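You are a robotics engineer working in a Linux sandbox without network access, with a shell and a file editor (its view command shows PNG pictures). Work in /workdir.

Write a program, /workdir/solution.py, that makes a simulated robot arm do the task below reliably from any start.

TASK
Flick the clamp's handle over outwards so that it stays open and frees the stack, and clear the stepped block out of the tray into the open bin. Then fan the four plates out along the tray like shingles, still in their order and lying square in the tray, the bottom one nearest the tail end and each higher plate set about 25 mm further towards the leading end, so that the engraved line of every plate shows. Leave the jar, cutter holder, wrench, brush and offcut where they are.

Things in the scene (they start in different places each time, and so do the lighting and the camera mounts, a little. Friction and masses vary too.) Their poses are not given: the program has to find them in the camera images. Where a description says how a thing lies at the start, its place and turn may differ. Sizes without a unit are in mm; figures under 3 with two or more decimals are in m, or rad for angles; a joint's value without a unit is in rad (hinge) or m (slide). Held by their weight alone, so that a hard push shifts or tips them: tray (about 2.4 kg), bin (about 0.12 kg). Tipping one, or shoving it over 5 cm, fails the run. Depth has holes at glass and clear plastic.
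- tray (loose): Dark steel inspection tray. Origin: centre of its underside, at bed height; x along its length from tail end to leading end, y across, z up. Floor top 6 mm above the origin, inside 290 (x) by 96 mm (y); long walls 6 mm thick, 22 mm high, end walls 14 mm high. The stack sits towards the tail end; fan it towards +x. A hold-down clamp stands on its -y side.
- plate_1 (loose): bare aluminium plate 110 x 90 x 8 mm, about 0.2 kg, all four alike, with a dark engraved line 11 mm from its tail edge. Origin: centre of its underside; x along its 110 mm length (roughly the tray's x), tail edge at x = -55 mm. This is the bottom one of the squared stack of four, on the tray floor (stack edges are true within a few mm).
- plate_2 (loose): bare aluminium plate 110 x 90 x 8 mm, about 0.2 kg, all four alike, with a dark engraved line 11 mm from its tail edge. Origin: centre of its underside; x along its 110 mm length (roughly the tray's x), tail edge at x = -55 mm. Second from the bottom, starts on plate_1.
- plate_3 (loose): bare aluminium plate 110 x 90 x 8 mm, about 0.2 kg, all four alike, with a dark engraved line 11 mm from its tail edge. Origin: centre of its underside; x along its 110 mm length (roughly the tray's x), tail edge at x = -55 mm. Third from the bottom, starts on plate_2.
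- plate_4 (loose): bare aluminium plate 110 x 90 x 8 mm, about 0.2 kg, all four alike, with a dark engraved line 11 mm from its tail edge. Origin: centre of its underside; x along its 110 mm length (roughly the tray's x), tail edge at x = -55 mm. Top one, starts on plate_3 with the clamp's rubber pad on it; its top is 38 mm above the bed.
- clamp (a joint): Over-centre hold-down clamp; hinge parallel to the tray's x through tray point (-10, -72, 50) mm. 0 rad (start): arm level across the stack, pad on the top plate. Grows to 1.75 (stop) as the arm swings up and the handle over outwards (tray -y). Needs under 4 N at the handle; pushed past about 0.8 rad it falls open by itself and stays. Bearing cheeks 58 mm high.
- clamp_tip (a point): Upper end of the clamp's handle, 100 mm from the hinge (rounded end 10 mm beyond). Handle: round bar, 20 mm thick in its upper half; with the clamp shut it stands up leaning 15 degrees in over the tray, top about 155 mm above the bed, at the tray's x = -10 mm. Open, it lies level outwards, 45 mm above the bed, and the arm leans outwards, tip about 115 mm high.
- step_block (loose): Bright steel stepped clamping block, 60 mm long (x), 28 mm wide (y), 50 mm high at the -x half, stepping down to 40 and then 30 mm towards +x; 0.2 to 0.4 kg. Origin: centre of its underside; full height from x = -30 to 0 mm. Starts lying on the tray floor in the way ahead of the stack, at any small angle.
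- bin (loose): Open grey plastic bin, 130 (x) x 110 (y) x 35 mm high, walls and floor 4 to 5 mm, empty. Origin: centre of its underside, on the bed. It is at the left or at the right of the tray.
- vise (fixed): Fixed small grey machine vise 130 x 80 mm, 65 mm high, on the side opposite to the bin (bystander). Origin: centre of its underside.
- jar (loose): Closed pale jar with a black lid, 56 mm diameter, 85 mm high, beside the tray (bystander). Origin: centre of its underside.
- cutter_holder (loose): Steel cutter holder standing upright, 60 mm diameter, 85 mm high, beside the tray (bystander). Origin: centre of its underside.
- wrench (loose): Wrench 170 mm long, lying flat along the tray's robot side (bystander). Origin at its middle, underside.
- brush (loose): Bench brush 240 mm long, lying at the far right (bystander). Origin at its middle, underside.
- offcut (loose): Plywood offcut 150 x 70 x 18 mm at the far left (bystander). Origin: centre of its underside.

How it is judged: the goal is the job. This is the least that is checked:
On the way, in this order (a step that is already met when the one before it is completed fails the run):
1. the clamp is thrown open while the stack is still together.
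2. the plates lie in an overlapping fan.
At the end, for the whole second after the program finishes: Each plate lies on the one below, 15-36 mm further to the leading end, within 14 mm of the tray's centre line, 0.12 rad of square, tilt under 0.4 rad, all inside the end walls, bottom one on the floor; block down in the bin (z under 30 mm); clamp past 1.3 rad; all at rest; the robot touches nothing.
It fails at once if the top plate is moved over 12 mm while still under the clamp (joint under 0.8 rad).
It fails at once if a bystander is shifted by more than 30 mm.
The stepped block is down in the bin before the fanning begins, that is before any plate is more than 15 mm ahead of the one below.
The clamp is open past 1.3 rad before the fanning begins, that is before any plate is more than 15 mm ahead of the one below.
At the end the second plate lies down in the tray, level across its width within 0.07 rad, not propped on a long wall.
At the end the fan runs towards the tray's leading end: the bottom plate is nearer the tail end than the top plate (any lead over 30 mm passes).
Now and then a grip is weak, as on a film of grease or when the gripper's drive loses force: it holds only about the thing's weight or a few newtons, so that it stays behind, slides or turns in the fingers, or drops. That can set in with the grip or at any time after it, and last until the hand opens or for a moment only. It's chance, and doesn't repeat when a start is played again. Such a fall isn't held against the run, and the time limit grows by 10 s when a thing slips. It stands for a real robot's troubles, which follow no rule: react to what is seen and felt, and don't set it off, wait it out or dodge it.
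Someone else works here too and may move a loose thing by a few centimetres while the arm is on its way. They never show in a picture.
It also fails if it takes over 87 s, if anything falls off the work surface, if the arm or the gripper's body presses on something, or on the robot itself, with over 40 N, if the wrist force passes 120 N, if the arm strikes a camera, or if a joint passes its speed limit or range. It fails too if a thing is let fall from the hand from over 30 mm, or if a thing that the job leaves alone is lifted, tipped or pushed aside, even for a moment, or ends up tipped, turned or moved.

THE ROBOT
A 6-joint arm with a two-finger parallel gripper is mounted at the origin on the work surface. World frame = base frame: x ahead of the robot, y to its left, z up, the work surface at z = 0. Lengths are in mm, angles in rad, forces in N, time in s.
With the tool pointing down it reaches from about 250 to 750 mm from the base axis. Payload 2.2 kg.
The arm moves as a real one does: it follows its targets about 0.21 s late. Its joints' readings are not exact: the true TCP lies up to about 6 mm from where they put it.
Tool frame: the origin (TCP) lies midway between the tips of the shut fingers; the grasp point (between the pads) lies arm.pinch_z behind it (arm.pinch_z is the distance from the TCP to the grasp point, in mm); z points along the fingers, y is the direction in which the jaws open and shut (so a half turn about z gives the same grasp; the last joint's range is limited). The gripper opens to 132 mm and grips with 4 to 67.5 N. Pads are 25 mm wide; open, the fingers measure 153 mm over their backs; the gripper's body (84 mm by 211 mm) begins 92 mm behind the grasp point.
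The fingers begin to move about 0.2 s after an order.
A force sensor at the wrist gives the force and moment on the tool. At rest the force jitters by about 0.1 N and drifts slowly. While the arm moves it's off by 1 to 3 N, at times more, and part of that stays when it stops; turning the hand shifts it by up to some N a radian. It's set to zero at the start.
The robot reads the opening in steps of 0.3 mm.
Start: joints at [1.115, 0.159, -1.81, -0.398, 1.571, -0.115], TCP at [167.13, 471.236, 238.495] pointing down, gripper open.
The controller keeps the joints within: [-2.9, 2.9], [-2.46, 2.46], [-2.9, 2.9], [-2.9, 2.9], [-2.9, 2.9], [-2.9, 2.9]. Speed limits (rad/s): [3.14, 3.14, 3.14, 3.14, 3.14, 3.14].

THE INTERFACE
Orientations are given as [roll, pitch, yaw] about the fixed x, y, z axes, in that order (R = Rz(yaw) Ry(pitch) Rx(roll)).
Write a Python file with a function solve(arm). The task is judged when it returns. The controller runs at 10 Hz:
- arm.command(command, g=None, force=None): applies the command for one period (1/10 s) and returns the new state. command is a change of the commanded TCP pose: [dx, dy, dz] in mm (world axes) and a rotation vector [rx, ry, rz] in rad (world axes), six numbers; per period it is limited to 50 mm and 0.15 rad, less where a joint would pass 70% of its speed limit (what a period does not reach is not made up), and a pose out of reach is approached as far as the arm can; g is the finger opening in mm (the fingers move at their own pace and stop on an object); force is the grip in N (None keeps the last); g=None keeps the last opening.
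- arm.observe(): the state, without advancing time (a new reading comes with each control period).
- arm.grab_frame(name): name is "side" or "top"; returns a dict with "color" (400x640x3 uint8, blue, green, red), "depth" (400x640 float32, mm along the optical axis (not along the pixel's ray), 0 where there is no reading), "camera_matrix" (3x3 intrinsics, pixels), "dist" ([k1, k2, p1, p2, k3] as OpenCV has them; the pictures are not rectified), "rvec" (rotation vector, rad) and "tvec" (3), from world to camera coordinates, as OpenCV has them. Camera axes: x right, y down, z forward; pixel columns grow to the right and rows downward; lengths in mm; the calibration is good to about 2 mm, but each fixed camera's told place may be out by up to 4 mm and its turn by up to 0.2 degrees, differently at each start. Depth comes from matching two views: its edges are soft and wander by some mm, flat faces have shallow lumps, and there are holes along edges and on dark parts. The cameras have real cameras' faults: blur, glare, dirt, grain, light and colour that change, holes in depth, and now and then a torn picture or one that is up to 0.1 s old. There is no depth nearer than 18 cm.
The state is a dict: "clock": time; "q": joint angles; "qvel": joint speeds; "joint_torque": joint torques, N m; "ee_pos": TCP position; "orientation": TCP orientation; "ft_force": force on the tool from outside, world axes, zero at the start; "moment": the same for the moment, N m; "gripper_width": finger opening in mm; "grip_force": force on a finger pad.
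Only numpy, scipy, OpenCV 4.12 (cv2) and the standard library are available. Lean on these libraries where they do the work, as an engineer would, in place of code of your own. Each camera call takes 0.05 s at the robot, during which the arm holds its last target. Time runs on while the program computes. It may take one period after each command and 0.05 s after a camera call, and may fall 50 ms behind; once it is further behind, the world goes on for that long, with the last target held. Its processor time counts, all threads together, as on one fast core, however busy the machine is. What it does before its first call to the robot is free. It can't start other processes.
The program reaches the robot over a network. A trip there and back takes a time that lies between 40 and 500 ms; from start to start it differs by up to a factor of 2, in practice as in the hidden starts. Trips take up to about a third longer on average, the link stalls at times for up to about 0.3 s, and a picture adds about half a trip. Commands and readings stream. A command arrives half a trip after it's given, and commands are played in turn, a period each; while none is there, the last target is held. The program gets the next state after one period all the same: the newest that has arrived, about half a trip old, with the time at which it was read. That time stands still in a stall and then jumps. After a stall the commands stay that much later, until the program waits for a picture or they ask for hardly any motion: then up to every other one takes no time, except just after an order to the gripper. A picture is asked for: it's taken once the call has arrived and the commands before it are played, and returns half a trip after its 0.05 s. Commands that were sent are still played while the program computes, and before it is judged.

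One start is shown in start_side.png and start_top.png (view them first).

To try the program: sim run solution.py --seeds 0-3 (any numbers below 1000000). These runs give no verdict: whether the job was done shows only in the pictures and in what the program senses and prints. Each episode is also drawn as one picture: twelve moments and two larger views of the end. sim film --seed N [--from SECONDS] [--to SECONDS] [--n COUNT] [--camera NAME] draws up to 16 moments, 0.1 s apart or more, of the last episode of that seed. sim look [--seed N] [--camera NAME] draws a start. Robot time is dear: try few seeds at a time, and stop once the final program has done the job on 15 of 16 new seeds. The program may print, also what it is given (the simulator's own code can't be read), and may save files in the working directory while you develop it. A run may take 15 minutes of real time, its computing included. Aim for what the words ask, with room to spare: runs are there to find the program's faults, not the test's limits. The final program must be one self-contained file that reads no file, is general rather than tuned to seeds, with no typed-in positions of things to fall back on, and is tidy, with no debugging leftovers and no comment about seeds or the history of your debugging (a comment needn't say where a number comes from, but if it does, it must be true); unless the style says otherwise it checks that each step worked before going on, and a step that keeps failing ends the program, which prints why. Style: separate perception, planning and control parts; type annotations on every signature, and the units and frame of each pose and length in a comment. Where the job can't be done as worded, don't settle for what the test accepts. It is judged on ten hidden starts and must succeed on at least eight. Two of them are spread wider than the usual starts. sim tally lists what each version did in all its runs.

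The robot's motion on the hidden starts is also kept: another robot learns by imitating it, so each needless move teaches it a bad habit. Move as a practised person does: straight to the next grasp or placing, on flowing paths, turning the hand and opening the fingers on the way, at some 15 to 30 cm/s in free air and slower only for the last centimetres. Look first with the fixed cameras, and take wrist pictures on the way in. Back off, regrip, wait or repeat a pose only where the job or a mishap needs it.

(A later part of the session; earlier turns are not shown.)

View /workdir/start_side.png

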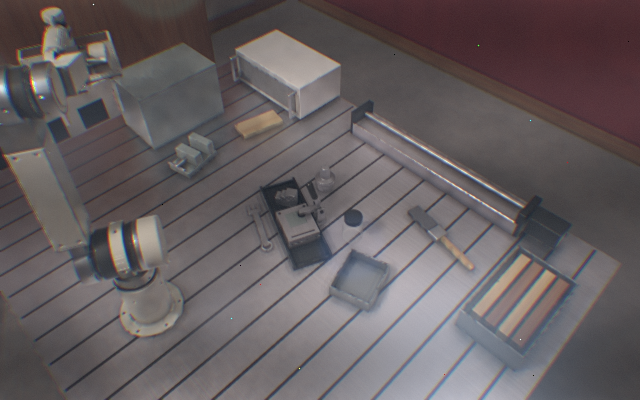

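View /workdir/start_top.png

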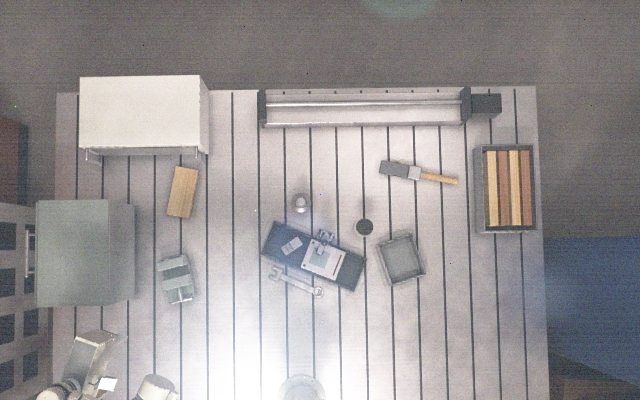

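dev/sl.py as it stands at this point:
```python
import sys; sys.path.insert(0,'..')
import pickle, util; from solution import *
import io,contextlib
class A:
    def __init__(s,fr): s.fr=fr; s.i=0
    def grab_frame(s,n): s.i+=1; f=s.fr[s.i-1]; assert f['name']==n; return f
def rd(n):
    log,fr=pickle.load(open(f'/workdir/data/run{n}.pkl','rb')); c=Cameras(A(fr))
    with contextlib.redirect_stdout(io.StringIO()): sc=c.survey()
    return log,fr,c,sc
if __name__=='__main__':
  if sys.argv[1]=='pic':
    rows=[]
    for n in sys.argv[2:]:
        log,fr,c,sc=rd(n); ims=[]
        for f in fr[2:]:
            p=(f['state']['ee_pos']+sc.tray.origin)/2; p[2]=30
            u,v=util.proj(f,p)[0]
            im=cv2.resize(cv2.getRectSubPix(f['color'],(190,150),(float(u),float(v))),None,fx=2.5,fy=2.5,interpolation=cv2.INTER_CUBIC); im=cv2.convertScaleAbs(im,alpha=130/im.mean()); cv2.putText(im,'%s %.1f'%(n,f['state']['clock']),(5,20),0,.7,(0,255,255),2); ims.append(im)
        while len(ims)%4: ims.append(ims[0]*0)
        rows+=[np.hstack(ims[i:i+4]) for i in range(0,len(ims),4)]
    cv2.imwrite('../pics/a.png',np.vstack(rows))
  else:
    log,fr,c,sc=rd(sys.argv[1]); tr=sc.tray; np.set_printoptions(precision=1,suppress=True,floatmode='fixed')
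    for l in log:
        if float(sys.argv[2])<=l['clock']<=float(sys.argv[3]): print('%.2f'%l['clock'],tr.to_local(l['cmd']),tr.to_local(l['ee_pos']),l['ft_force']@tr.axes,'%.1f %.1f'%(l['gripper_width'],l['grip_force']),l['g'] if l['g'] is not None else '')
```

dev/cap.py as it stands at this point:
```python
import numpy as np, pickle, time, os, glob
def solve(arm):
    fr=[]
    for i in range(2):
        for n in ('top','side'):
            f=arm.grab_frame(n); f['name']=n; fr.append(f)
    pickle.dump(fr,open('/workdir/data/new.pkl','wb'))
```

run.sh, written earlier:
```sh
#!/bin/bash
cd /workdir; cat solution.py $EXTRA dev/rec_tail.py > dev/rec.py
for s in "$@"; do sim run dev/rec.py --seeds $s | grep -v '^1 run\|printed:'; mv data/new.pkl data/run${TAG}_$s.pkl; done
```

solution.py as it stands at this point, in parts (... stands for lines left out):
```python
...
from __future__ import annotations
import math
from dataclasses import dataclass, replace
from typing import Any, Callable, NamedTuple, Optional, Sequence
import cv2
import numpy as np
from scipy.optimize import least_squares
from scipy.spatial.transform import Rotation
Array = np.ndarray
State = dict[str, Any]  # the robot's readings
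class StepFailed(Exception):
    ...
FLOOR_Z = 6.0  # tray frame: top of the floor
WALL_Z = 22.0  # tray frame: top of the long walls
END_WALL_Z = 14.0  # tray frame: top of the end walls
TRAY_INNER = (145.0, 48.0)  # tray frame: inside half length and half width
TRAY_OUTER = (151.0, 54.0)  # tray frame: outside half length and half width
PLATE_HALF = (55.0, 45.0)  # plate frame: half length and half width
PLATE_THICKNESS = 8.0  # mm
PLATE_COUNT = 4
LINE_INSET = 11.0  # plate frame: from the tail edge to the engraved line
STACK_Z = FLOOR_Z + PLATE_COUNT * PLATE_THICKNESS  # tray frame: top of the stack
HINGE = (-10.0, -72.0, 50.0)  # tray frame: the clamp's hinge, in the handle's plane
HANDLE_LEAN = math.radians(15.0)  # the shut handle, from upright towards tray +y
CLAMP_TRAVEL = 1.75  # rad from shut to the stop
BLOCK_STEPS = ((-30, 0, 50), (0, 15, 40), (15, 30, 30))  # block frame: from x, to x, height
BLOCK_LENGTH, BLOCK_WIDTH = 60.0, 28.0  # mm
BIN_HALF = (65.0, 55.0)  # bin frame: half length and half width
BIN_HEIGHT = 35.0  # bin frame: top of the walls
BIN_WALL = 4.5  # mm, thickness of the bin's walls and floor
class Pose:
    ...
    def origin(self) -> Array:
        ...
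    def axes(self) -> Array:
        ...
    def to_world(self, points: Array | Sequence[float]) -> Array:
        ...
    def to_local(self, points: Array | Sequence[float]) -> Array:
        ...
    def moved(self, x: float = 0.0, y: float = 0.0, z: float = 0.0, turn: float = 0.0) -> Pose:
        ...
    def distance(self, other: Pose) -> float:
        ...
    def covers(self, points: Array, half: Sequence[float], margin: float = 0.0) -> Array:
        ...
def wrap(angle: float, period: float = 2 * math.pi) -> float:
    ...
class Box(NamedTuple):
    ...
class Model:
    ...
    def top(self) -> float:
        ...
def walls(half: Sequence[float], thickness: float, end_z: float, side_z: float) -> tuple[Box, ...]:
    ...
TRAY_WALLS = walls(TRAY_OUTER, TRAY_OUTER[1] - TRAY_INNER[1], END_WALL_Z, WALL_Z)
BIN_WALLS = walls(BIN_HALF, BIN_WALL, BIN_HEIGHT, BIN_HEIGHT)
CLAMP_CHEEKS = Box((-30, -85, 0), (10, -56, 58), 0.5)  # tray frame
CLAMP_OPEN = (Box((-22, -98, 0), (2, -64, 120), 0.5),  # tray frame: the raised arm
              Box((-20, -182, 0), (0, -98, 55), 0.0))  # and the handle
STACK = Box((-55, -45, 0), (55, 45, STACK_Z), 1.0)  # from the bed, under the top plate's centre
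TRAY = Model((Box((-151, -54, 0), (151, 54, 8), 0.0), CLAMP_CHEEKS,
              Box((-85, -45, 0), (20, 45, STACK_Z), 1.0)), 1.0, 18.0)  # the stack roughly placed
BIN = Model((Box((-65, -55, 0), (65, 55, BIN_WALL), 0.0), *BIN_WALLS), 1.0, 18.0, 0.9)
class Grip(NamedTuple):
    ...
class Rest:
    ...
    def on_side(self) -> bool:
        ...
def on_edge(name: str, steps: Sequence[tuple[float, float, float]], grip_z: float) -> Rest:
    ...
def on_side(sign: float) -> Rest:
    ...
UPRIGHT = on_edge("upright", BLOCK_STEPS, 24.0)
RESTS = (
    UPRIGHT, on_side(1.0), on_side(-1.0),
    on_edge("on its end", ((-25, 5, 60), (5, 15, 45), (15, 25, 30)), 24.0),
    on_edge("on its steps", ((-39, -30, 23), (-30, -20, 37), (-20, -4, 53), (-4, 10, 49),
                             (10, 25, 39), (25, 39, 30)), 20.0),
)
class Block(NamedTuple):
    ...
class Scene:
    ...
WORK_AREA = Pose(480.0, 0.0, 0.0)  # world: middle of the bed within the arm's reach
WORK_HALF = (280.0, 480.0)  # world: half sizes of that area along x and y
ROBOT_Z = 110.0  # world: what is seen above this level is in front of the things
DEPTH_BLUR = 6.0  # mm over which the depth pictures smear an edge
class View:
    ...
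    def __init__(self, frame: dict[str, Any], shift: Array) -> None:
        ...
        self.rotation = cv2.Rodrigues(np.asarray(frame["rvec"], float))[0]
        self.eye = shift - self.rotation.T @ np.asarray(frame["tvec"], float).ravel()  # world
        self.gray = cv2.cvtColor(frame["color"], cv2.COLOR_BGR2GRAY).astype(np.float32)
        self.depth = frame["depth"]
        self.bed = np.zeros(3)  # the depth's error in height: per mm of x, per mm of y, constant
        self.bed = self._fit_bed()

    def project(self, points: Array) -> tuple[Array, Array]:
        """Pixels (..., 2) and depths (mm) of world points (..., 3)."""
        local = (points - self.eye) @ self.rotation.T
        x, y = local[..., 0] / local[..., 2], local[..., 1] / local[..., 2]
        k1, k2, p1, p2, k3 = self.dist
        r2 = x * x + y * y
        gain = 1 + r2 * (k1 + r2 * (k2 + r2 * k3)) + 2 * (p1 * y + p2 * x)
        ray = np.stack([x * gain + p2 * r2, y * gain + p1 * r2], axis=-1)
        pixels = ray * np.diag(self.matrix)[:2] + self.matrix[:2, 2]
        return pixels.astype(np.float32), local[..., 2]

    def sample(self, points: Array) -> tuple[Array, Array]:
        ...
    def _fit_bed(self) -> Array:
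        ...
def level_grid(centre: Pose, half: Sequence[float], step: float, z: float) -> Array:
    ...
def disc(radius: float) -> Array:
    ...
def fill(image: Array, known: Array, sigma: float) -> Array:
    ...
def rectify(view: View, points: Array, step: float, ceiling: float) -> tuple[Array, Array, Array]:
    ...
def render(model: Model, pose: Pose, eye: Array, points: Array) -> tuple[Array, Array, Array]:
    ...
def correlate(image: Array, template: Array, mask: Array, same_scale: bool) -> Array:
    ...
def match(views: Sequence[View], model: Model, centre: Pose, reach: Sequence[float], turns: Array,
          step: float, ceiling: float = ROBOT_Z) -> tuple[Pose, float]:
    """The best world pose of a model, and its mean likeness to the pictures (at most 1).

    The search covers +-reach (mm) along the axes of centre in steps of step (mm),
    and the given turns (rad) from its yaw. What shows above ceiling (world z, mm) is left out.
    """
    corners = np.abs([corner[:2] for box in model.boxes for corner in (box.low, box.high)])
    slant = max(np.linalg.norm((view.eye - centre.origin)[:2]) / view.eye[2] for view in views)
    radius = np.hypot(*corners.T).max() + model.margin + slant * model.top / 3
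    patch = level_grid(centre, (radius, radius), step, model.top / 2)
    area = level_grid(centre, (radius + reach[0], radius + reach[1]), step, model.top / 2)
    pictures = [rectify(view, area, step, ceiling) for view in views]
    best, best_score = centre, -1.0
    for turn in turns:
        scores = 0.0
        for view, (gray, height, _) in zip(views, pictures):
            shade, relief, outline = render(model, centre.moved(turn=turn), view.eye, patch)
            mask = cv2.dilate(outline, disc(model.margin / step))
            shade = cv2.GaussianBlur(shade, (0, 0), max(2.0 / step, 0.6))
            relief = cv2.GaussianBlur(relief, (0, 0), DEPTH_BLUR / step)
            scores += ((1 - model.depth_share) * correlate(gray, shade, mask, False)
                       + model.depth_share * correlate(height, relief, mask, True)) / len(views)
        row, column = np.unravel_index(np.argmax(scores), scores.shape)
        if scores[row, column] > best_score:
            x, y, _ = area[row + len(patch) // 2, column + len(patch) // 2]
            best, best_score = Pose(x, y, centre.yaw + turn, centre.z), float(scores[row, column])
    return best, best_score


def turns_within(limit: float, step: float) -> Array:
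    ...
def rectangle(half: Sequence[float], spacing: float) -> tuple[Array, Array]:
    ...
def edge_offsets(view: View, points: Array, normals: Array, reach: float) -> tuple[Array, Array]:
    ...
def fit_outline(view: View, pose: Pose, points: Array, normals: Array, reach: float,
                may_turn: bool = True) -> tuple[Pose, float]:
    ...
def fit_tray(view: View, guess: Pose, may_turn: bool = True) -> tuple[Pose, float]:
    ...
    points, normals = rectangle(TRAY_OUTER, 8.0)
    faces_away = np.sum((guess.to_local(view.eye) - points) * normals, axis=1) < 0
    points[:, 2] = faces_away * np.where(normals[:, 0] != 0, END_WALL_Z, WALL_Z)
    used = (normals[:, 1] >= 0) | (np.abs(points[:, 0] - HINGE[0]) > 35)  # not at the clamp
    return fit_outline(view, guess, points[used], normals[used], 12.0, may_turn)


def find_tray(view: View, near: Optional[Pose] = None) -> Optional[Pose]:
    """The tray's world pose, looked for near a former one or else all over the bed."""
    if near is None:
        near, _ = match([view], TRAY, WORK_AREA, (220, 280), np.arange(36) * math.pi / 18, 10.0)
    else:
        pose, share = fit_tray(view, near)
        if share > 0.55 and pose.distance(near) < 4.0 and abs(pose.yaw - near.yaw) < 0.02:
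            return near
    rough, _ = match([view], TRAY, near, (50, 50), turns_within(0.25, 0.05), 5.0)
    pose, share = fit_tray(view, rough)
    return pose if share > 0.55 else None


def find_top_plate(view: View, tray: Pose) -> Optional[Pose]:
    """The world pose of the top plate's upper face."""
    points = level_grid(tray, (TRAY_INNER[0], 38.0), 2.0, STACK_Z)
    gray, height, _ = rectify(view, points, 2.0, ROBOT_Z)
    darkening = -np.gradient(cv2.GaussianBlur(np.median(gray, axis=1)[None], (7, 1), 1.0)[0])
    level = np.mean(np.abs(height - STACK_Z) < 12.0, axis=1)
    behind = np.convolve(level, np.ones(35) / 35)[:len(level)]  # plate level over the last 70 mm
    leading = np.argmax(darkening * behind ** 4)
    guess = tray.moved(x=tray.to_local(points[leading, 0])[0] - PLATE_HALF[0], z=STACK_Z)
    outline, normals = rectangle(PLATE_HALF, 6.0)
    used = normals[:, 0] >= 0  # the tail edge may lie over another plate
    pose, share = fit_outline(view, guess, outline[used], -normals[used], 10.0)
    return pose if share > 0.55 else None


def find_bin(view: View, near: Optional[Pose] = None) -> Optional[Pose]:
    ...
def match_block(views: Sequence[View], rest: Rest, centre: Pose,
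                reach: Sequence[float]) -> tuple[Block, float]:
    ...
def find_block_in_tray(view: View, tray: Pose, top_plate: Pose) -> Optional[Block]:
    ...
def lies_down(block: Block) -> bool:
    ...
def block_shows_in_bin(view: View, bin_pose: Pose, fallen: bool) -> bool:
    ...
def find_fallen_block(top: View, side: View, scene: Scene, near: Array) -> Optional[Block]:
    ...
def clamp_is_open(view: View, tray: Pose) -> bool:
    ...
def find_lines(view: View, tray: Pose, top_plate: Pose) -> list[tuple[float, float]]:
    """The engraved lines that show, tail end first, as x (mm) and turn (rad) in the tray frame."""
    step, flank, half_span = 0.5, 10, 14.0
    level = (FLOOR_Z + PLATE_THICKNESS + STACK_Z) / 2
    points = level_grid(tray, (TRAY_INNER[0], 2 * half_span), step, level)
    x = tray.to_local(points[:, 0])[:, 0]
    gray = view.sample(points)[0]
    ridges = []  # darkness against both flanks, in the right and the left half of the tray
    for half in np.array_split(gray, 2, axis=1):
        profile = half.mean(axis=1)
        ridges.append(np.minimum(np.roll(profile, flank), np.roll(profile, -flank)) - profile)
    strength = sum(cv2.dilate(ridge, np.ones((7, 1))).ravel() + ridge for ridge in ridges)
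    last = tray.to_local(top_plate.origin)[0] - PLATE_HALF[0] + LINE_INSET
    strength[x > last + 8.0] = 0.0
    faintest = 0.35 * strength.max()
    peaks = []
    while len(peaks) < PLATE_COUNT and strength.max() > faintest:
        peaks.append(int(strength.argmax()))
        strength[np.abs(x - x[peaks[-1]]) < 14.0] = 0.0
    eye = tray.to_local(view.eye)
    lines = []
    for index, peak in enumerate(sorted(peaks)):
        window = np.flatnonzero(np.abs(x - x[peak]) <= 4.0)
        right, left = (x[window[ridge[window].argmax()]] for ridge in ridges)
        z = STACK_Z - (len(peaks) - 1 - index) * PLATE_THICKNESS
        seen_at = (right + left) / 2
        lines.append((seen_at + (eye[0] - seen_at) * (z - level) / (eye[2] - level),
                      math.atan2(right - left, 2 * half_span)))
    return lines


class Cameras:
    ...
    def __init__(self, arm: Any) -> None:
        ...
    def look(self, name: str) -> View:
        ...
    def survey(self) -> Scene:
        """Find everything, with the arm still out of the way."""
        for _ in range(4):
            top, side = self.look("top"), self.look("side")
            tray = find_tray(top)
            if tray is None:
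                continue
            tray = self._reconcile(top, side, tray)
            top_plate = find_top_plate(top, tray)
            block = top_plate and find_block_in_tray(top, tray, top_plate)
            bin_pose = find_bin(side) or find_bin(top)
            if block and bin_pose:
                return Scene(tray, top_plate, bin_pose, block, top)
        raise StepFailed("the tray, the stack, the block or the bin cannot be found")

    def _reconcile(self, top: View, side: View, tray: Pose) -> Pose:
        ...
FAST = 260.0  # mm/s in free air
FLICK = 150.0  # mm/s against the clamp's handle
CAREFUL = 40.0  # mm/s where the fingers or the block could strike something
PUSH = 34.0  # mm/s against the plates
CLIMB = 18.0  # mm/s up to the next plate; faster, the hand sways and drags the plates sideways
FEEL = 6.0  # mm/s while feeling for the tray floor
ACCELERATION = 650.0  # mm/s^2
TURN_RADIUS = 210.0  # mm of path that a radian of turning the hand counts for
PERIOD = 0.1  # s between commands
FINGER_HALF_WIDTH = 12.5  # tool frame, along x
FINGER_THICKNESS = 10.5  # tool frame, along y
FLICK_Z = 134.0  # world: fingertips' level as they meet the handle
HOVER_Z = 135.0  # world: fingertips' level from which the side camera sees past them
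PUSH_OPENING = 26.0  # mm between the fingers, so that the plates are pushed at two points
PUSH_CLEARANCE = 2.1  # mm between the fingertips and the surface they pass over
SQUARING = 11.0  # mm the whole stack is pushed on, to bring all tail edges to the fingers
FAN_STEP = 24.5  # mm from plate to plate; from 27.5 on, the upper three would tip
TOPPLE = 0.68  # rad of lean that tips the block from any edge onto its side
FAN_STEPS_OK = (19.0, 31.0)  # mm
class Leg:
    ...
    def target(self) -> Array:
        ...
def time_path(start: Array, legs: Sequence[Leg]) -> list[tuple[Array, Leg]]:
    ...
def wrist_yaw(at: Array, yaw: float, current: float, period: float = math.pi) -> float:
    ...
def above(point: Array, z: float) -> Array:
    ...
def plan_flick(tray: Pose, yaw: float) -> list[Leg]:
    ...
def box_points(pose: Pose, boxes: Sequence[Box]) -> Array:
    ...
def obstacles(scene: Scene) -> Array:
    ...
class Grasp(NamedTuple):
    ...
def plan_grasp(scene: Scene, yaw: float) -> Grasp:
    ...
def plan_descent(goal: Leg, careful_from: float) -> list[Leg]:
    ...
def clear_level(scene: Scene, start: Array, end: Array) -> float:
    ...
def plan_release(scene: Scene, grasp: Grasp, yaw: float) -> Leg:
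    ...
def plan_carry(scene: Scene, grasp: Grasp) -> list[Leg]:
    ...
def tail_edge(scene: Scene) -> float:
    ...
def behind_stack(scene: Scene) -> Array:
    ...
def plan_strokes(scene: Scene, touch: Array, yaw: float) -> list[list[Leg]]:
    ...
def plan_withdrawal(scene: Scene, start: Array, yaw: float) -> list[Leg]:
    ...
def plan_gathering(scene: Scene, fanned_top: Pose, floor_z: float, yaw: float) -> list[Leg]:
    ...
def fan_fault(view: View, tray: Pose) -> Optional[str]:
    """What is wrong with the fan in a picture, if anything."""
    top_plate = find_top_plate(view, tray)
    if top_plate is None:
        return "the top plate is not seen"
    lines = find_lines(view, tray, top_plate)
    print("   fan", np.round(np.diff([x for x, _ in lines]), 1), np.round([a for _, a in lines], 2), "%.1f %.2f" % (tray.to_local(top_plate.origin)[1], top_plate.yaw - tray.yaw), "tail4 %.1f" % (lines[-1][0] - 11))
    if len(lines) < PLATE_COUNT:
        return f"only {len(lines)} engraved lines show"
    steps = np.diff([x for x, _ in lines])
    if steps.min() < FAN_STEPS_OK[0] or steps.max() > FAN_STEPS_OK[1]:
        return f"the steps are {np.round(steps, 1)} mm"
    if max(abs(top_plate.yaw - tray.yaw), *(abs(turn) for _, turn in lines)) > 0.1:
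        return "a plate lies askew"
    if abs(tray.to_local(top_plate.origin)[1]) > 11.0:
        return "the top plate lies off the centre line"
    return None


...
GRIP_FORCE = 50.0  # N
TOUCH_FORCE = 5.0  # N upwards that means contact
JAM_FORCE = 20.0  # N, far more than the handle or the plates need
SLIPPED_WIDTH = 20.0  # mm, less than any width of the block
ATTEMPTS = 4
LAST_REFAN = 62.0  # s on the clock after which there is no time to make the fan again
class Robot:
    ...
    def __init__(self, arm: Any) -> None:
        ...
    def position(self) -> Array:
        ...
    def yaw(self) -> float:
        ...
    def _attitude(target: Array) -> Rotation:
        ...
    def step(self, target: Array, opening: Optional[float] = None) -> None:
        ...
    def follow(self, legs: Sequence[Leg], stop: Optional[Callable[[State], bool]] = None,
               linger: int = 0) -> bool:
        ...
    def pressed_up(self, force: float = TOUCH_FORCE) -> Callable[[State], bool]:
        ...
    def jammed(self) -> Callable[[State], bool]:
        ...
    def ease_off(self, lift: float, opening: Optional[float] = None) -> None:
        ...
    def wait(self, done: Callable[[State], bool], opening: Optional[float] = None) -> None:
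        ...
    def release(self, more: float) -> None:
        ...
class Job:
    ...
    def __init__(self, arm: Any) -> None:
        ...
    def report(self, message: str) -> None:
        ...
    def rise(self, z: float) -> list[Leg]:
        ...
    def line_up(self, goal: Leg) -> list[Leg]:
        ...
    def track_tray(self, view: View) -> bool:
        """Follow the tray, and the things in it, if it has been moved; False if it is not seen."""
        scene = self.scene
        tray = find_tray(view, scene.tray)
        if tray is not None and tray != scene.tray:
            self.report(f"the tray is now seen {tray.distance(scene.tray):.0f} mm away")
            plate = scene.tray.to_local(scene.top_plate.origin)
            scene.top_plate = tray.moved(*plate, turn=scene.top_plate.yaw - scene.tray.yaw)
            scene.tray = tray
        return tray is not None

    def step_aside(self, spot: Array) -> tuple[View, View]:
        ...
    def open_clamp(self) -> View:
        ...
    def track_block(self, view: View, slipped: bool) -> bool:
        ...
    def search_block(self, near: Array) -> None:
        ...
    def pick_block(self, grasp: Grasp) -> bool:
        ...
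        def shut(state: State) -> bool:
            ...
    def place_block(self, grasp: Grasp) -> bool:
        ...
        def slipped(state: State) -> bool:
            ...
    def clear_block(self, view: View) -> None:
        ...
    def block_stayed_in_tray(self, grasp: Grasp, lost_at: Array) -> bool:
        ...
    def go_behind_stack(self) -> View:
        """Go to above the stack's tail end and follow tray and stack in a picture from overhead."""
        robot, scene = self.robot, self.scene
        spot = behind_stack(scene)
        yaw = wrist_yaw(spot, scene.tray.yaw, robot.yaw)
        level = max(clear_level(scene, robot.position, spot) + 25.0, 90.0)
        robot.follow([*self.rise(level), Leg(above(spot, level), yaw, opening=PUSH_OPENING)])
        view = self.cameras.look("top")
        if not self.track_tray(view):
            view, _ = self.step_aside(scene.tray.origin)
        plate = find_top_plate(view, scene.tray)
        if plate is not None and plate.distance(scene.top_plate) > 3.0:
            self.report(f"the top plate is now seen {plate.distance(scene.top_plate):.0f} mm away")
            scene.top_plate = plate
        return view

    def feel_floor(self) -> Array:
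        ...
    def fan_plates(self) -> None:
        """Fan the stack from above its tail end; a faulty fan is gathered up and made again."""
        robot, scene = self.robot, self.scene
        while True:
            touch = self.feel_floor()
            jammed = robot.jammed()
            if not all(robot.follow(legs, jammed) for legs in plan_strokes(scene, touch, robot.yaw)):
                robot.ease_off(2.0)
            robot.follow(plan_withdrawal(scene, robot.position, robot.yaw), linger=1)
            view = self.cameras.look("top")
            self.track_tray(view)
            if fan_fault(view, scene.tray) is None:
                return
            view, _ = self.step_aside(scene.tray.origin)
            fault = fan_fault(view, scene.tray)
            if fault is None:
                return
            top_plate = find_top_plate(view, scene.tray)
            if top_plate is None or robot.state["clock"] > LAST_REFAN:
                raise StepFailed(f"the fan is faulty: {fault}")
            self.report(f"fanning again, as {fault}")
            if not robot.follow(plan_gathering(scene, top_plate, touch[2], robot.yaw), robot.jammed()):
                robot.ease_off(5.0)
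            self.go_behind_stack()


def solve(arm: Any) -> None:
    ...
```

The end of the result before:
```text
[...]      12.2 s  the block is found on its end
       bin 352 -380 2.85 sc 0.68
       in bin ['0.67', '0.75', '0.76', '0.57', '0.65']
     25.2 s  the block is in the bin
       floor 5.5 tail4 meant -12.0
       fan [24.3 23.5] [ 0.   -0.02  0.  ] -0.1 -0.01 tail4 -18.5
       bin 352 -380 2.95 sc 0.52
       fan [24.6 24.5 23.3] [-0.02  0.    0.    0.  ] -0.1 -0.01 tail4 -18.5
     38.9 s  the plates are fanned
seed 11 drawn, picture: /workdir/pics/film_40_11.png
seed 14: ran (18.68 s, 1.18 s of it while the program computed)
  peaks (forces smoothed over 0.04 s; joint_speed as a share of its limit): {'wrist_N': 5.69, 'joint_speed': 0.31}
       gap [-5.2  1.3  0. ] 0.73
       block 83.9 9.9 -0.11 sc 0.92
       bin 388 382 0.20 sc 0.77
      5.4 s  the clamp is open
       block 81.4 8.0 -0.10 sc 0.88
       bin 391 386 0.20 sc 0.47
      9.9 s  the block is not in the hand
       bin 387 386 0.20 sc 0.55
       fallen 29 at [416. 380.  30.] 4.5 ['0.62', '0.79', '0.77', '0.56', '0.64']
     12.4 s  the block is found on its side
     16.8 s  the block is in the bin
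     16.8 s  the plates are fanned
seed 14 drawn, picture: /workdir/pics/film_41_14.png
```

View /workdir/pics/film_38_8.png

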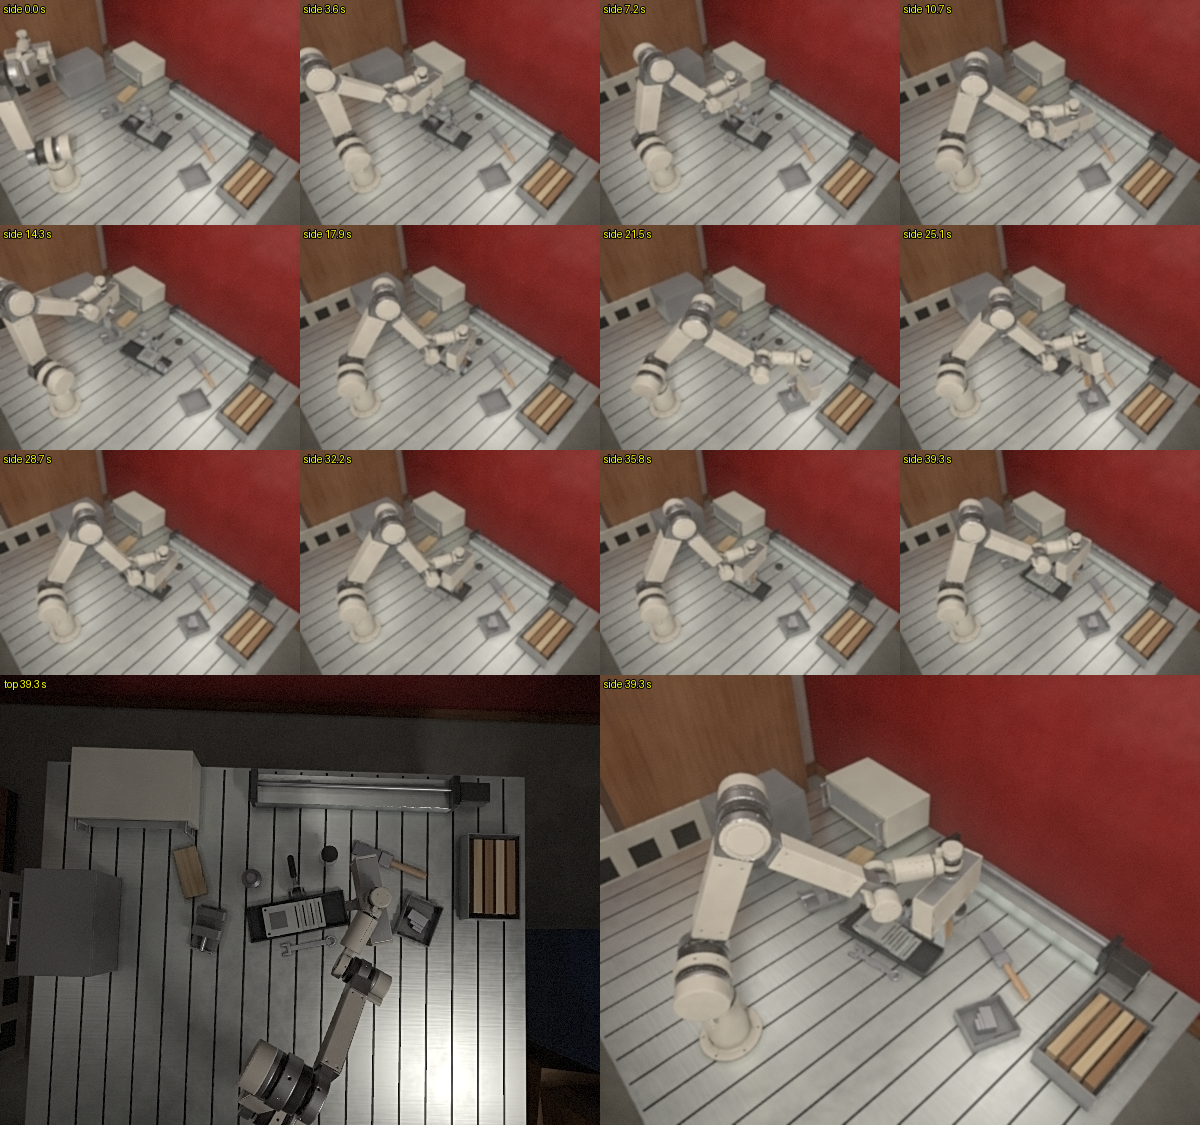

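```bash
cd /workdir/dev; cat > t8.py <<'E'
from sl import *
import glob
rows=[]
for n in ['d_11','d_8','_0','_2','_3','_4','_9','_15','_7','d_10']:
    log,fr,c,sc=rd(n)
    for f in fr[-3:]:
        if f['name']!='top' or f['state']['ee_pos'][2]<110: continue
        v=View(f,c.shifts['top']); t=find_tray(v,sc.tray) or sc.tray; p=find_top_plate(v,t)
        L=find_lines(v,t,p); g,h=v.sample(level_grid(t,(150,55),.5,26)); im=cv2.cvtColor(cv2.normalize(g.T,None,0,255,32).astype(np.uint8),8)
        pr=g[:,54:166].mean(1); cv2.polylines(im,[np.c_[np.arange(len(pr)),220-pr*.8].astype(np.int32)],False,(0,255,0))
        for x,_ in L: cv2.line(im,(int((x+150)*2),0),(int((x+150)*2),25),(0,0,255),2)
        rows.append(im)
while len(rows)%3: rows.append(rows[0]*0)
cv2.imwrite('../pics/a.png',np.vstack([np.hstack(rows[i:i+3]) for i in range(0,len(rows),3)]))
E
python3 t8.py
```

View /workdir/pics/a.png

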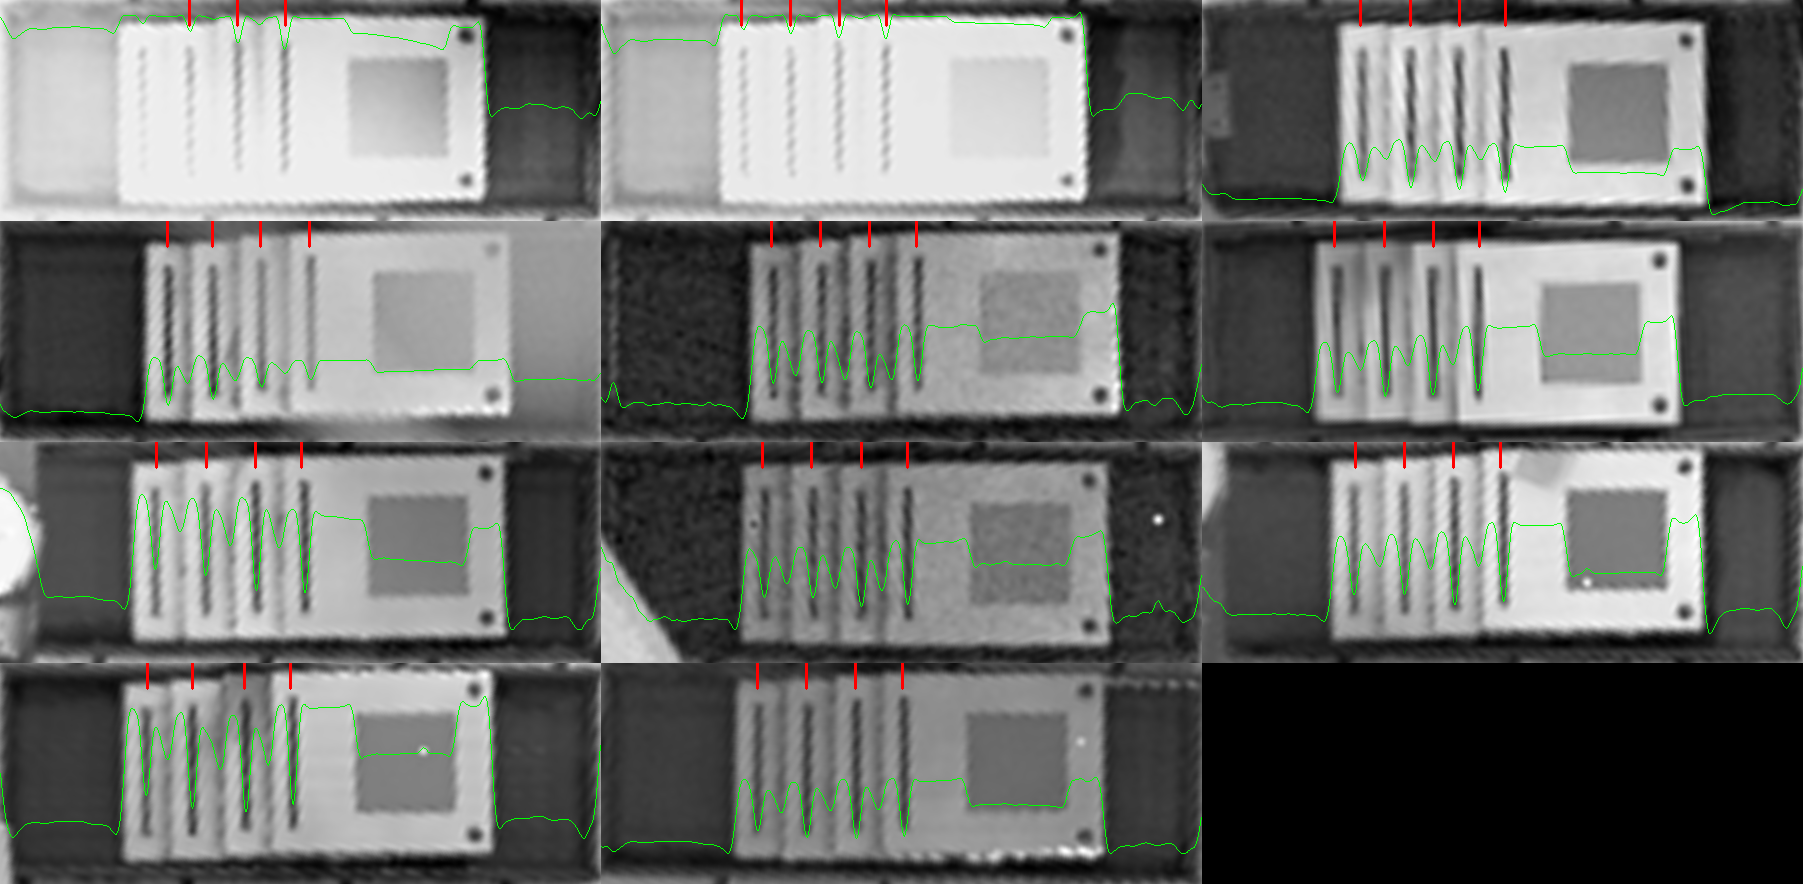

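```bash
cd /workdir; python3 - <<'E'
s=open('solution.py').read()
def rep(a,b):
    global s
    assert s.count(a)==1,a
    s=s.replace(a,b)
def between(a,b,new):
    global s
    i=s.index(a); j=s.index(b,i) if b else len(s); s=s[:i]+new+s[j:]
rep("faintest = 0.35","faintest = 0.2")
rep('''    def project(self''','''    def slant(self, pose: Pose) -> float:
        """Level distance from the camera to a world pose, per unit of the camera's height."""
        return float(np.linalg.norm((self.eye - pose.origin)[:2]) / self.eye[2])

    def project(self''')
rep("max(np.linalg.norm((view.eye - centre.origin)[:2]) / view.eye[2] for view in views)","max(view.slant(centre) for view in views)")
between("def find_tray(","def find_top_plate",'''def find_tray(view: View, near: Optional[Pose] = None) -> Optional[Pose]:
    """The tray's world pose, looked for near a given one or else all over the bed."""
    if near is None:
        near, _ = match([view], TRAY, WORK_AREA, (220, 280), np.arange(36) * math.pi / 18, 10.0)
    rough, _ = match([view], TRAY, near, (50, 50), turns_within(0.25, 0.05), 5.0)
    pose, share = fit_tray(view, rough)
    return pose if share > 0.5 else None


def tray_has_moved(view: View, old: Pose, new: Pose) -> bool:
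    """Whether two world poses differ by more than this camera can be wrong."""
    slack = 3.0 + 7.0 * view.slant(old)  # mm
    return new.distance(old) > slack or abs(wrap(new.yaw - old.yaw)) > slack / TRAY_OUTER[0]


''')
rep("if tray is not None and tray != scene.tray:","if tray is not None and tray_has_moved(view, scene.tray, tray):")
between("            tray = find_tray(top)\n","            bin_pose =",'''            tray = find_tray(top)
            tray = self._reconcile(top, side, tray) if tray else find_tray(side)
            if tray is None:
                continue
            top_plate = find_top_plate(top, tray) or find_top_plate(side, tray)
            block = top_plate and (find_block_in_tray(top, tray, top_plate)
                                   or find_block_in_tray(side, tray, top_plate))
''')
between('''            view = self.cameras.look("top")
            self.track_tray(view)
            if fan_fault''',"            if top_plate is None or robot",'''            view = self.cameras.look("top")
            self.track_tray(view)
            if not (fan_fault(view, scene.tray) and fan_fault(self.cameras.look("side"), scene.tray)):
                return
            top, side = self.step_aside(scene.tray.origin)
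            fault = fan_fault(side, scene.tray) and fan_fault(top, scene.tray)
            if not fault:
                return
            top_plate = find_top_plate(top, scene.tray) or find_top_plate(side, scene.tray)
''')
rep("top_plate.yaw - tray.yaw), *(abs","wrap(top_plate.yaw - tray.yaw)), *(abs")
open('solution.py','w').write(s)
E
sed -i 's/range(2)/range(1)/' dev/cap.py
for s in $(seq 16 45); do sim run dev/cap.py --seeds $s >/dev/null; mv data/new.pkl data/cap_$s.pkl; done
cd dev; cat > t9.py <<'E'
from sl import *
ims=[]
def draw(im,v,pose,half,z,col):
    P=pose.to_world([[half[0],half[1],z],[half[0],-half[1],z],[-half[0],-half[1],z],[-half[0],half[1],z]])
    cv2.polylines(im,[((v.project(P)[0]+.5)*16-8).astype(np.int32)],True,col,1,cv2.LINE_AA,4)
for s in range(46):
    fr=util.load(s); c=Cameras(A(fr)); o=io.StringIO()
    try:
        with contextlib.redirect_stdout(o): sc=c.survey()
    except Exception as e: print(s,'FAIL',o.getvalue()); continue
    S=View(fr[1],c.shifts['side']); t=sc.tray; ts=find_tray(S); ps=find_top_plate(S,t)
    print(s,'tray %.0f %.0f %.2f tail %.0f'%(t.x,t.y,t.yaw,tail_edge(sc)),' '.join(o.getvalue().split()),'| side: tray',ts and '%.0f %.2f'%(ts.distance(t),wrap(ts.yaw-t.yaw)),'plate',ps and '%.0f'%ps.distance(sc.top_plate), clamp_is_open(S,t),clamp_is_open(sc.first_view,t))
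    im=fr[0]['color'].copy(); T=sc.first_view
    draw(im,T,t,TRAY_OUTER,14,(0,255,0));draw(im,T,sc.top_plate,PLATE_HALF,0,(0,0,255));draw(im,T,sc.block.pose,(30,14),40,(255,0,255));draw(im,T,sc.bin,BIN_HALF,35,(0,255,255))
    if s>15: ims.append(im[165:335,140:480])
cv2.imwrite('../pics/a.png',np.vstack([np.hstack(ims[5*i:5*i+5]) for i in range(len(ims)//5)]))
E
python3 t9.py
cat > refan.py <<'E'

# development only: first landing on the end wall, first fan too short
_bs=behind_stack; _ps=plan_strokes; _n=[]
def behind_stack(scene):
    return _bs(scene) if _n else scene.tray.to_world([-136.0,0,FLOOR_Z])
def plan_strokes(scene,touch,yaw):
    global FAN_STEP
    FAN_STEP=24.5 if _n else 16.5; _n.append(1)
    return _ps(scene,touch,yaw)
E
cd ..; EXTRA=dev/refan.py TAG=r dev/run.sh 3
```

View /workdir/pics/a.png

```text
0 tray 561 -67 1.16 tail -83 gap [-6.7 6. 0. ] 0.71 block 96.2 -0.5 -2.93 sc 0.90 bin 445 -327 3.03 sc 0.87 | side: tray None plate 1 False False
1 tray 455 -70 1.95 tail -94 gap [-11.8 2.7 0. ] 0.73 block 88.8 -6.0 0.62 sc 0.93 bin 309 371 2.83 sc 0.74 | side: tray 0 -0.00 plate 1 False False
2 tray 565 -41 1.23 tail -84 gap [5.1 2.1 0. ] 0.82 block 80.8 1.9 0.41 sc 0.89 bin 483 330 0.00 sc 0.83 | side: tray 0 0.00 plate 1 False False
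3 tray 513 -102 1.64 tail -97 gap [-0.5 0.3 0. ] 0.63 block 84.6 -5.4 3.03 sc 0.88 bin 441 305 2.87 sc 0.78 | side: tray 0 0.00 plate 2 False False
4 tray 498 114 1.21 tail -86 gap [-0.1 0.5 0. ] 0.47 block 87.9 10.0 -0.47 sc 0.93 bin 408 366 2.87 sc 0.82 | side: tray 1 -0.01 plate 2 False False
5 tray 466 90 1.39 tail -99 gap [ 1.6 -0.2 0. ] 0.92 block 73.1 -2.3 0.52 sc 0.93 bin 359 -309 0.12 sc 0.83 | side: tray 0 0.00 plate 2 False False
6 tray 415 -71 1.47 tail -81 gap [ 4.7 -2.9 0. ] 0.86 block 84.8 -10.0 0.00 sc 0.91 bin 360 288 3.03 sc 0.73 | side: tray 0 0.00 plate 1 False False
7 tray 549 82 1.34 tail -92 gap [4. 2.7 0. ] 0.8 block 97.5 2.0 1.42 sc 0.91 bin 354 234 2.91 sc 0.83 | side: tray 0 0.00 plate 0 False False
8 tray 489 -42 1.81 tail -84 gap [-4.5 4.2 0. ] 0.79 block 91.8 -7.5 -0.26 sc 0.90 bin 475 -423 2.75 sc 0.88 | side: tray 0 0.00 plate 1 False False
9 tray 602 -10 1.80 tail -85 gap [4.5 9.6 0. ] 0.83 block 79.2 7.0 0.62 sc 0.95 bin 449 375 3.03 sc 0.71 | side: tray 0 0.00 plate 1 False False
10 tray 511 31 1.26 tail -91 gap [ 4.5 -0.3 0. ] 0.56 block 90.1 0.0 0.52 sc 0.91 bin 351 -245 0.12 sc 0.82 | side: tray 0 0.00 plate 4 False False
11 tray 442 -99 1.18 tail -97 gap [ 4.5 -5.8 0. ] 0.7 block 93.2 -4.0 0.00 sc 0.86 bin 352 -380 2.95 sc 0.85 | side: tray 0 -0.00 plate 1 False False
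12 tray 552 156 1.30 tail -94 gap [0. 7.9 0. ] 0.79 block 86.8 11.0 0.47 sc 0.94 bin 322 316 0.12 sc 0.80 | side: tray 0 0.01 plate 1 False False
13 tray 517 -84 1.37 tail -97 gap [-2.3 6.7 0. ] 0.92 block 77.1 8.0 0.05 sc 0.93 bin 451 267 0.36 sc 0.83 | side: tray 0 -0.00 plate 2 False False
14 tray 458 95 1.87 tail -88 gap [-5.2 1.3 0. ] 0.73 block 83.9 9.9 -0.11 sc 0.92 bin 388 382 0.20 sc 0.77 | side: tray 0 -0.00 plate 0 False False
15 tray 565 92 1.19 tail -89 gap [-4.6 -3.6 0. ] 0.62 block 76.9 4.0 -1.47 sc 0.93 bin 471 -271 3.03 sc 0.85 | side: tray 2 -0.02 plate 5 False False
16 tray 554 -95 1.44 tail -88 gap [ 2.6 -3.1 0. ] 0.9 block 94.1 -2.6 -0.11 sc 0.89 bin 501 354 0.08 sc 0.68 | side: tray 0 0.01 plate 1 False False
17 tray 463 -132 1.46 tail -93 gap [-5. -4.8 0. ] 0.82 block 74.9 2.0 0.00 sc 0.93 bin 339 -369 0.00 sc 0.82 | side: tray 0 0.00 plate 1 False False
18 tray 584 -87 1.69 tail -92 gap [ 2.7 -0.1 0. ] 0.87 block 93.6 4.0 0.05 sc 0.94 bin 349 345 0.47 sc 0.71 | side: tray 0 0.00 plate 2 False False
19 tray 541 -49 1.20 tail -95 gap [-1.4 -0.7 0. ] 0.83 block 74.7 -9.6 -0.16 sc 0.89 bin 339 363 0.00 sc 0.80 | side: tray 0 0.00 plate 0 False False
20 tray 424 -1 1.59 tail -91 gap [-0.9 -0.9 0. ] 0.9 block 81.0 2.3 -0.42 sc 0.92 bin 478 -390 2.95 sc 0.81 | side: tray 0 0.00 plate 0 False False
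21 tray 558 72 1.23 tail -88 gap [-12.5 5.5 0. ] 0.64 block 81.4 3.0 -0.57 sc 0.91 bin 381 239 2.95 sc 0.81 | side: tray 1 -0.00 plate 0 False False
22 tray 434 -150 1.70 tail -90 gap [1. 0.7 0. ] 0.8 block 80.3 -8.0 0.05 sc 0.87 bin 354 237 0.08 sc 0.81 | side: tray 0 0.00 plate 1 False False
23 tray 481 -50 1.24 tail -87 gap [-1.9 7.1 0. ] 0.48 block 94.0 -11.5 -2.98 sc 0.92 bin 339 375 -0.08 sc 0.78 | side: tray 0 0.01 plate 1 False False
24 tray 435 -67 1.58 tail -86 gap [-11.6 -1.9 0. ] 0.85 block 84.4 -0.0 -0.16 sc 0.92 bin 358 314 0.28 sc 0.85 | side: tray 0 0.00 plate 5 False False
25 tray 447 47 1.46 tail -100 gap [ 3.9 -5.2 0. ] 0.9 block 79.4 -10.0 0.10 sc 0.92 bin 350 -278 0.31 sc 0.84 | side: tray 0 -0.00 plate 1 False False
26 tray 510 -85 1.74 tail -83 gap [-2.2 -4.8 0. ] 0.83 block 76.2 11.0 0.52 sc 0.94 bin 363 -438 0.00 sc 0.81 | side: tray 0 0.01 plate None False False
27 tray 567 -74 1.42 tail -80 gap [0.4 7.2 0. ] 0.82 block 85.5 8.5 -0.26 sc 0.95 bin 417 -318 0.08 sc 0.84 | side: tray 0 0.01 plate 2 False False
28 tray 510 -6 1.18 tail -100 gap [-3.6 -3. 0. ] 0.61 block 71.7 -4.5 0.11 sc 0.93 bin 353 -393 0.12 sc 0.84 | side: tray 2 -0.02 plate 2 False False
29 tray 570 -12 1.38 tail -95 gap [-3.6 2.1 0. ] 0.78 block 96.5 -6.1 -0.31 sc 0.93 bin 425 -411 0.28 sc 0.85 | side: tray 0 -0.00 plate 1 False False
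30 tray 525 -70 1.65 tail -84 gap [-1.5 -2.4 0. ] 0.93 block 73.4 4.0 0.47 sc 0.87 bin 435 275 2.87 sc 0.70 | side: tray 0 0.00 plate 0 False False
31 tray 524 -11 1.55 tail -87 gap [-4.2 6.8 0. ] 0.0 block 92.0 2.0 0.15 sc 0.94 bin 429 -351 0.08 sc 0.80 | side: tray 14 0.00 plate None False False
32 tray 438 86 1.42 tail -86 gap [-2.8 -4.5 0. ] 0.9 block 86.3 12.0 -0.10 sc 0.90 bin 448 392 0.20 sc 0.83 | side: tray 0 -0.00 plate 1 False False
33 tray 509 -29 1.35 tail -87 gap [-4.7 3.2 0. ] 0.83 block 92.0 -8.0 0.16 sc 0.93 bin 498 330 0.08 sc 0.75 | side: tray 0 0.01 plate 1 False False
34 tray 448 -14 1.70 tail -89 gap [ 1.7 -1.3 0. ] 0.8 block 71.5 -5.9 0.21 sc 0.90 bin 374 -308 0.31 sc 0.85 | side: tray 0 -0.00 plate 0 False False
35 tray 496 80 1.94 tail -97 gap [-3.9 8.9 0. ] 0.88 block 86.8 -6.0 -0.10 sc 0.93 bin 435 -269 2.83 sc 0.81 | side: tray 0 0.01 plate 2 False False
36 tray 426 -130 1.49 tail -86 gap [ 3.1 -2.7 0. ] 0.79 block 94.3 -0.0 -0.10 sc 0.93 bin 351 -405 -0.08 sc 0.83 | side: tray 0 0.00 plate 1 False False
37 tray 453 109 1.74 tail -94 gap [1.2 2.9 0. ] 0.7 block 80.7 4.0 0.52 sc 0.85 bin 420 -252 2.83 sc 0.83 | side: tray 0 0.00 plate 1 False False
38 tray 499 8 1.17 tail -85 gap [ 2.6 -2.5 0. ] 0.56 block 79.1 4.0 -0.05 sc 0.92 bin 360 276 2.83 sc 0.82 | side: tray 0 0.00 plate 4 False False
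39 tray 461 -68 1.41 tail -88 gap [-1.9 10.6 0. ] 0.7 block 91.5 -6.0 -0.10 sc 0.93 bin 405 221 2.95 sc 0.77 | side: tray 9 0.00 plate 9 False False
40 tray 549 -0 1.20 tail -86 gap [ 8.5 -10.2 0. ] 0.86 block 74.3 -2.0 0.05 sc 0.95 bin 450 341 2.83 sc 0.77 | side: tray 0 -0.00 plate 0 False False
41 tray 485 3 1.85 tail -82 gap [-8.4 -2. 0. ] 0.89 block 77.9 2.7 -0.42 sc 0.89 bin 325 -303 3.03 sc 0.86 | side: tray 0 0.00 plate 1 False False
42 tray 546 -92 1.73 tail -98 gap [ 3.8 -3.3 0. ] 0.62 block 89.4 -4.7 0.47 sc 0.92 bin 471 325 0.20 sc 0.78 | side: tray 0 0.00 plate 1 False False
43 tray 538 24 1.86 tail -88 gap [-9.5 -4.5 0. ] 0.75 block 77.3 4.0 1.62 sc 0.95 bin 327 299 3.03 sc 0.81 | side: tray 0 -0.00 plate 1 False False
44 tray 471 27 1.97 tail -95 gap [-4.2 3.9 0. ] 0.53 block 76.1 8.0 0.05 sc 0.95 bin 426 354 2.83 sc 0.72 | side: tray None plate 4 False False
45 tray 543 9 1.83 tail -88 gap [8.4 5.9 0. ] 0.88 block 75.4 4.0 0.26 sc 0.93 bin 474 264 2.95 sc 0.75 | side: tray 0 0.00 plate 1 False False
seed 3: ran (24.73 s, 0.53 s of it while the program computed)
  peaks (forces smoothed over 0.04 s; joint_speed as a share of its limit): {'wrist_N': 19.36, 'joint_speed': 0.27}; upsets: ['bin was moved 25 mm at 1.8 s']
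       gap [-0.5  0.3  0. ] 0.63
       block 84.6 -5.4 3.03 sc 0.88
       bin 441 305 2.87 sc 0.78
      5.8 s  the clamp is open
       block 85.0 -2.0 2.99 sc 0.76
       bin 426 326 2.87 sc 0.65
       in bin ['0.83']
     15.2 s  the block is in the bin
       floor 13.1 tail4 meant -12.4
     18.3 s  the fingers touch 7 mm above the floor
       floor 13.0 tail4 meant -12.4
     20.1 s  the fingers touch 7 mm above the floor
       floor 13.1 tail4 meant -12.4
     21.7 s  the fingers touch 7 mm above the floor
       floor 13.2 tail4 meant -12.4
     23.3 s  the fingers touch 7 mm above the floor
    Stopped: the tray floor cannot be felt behind the stack
seed 3 drawn, picture: /workdir/pics/film_72_3.png
```

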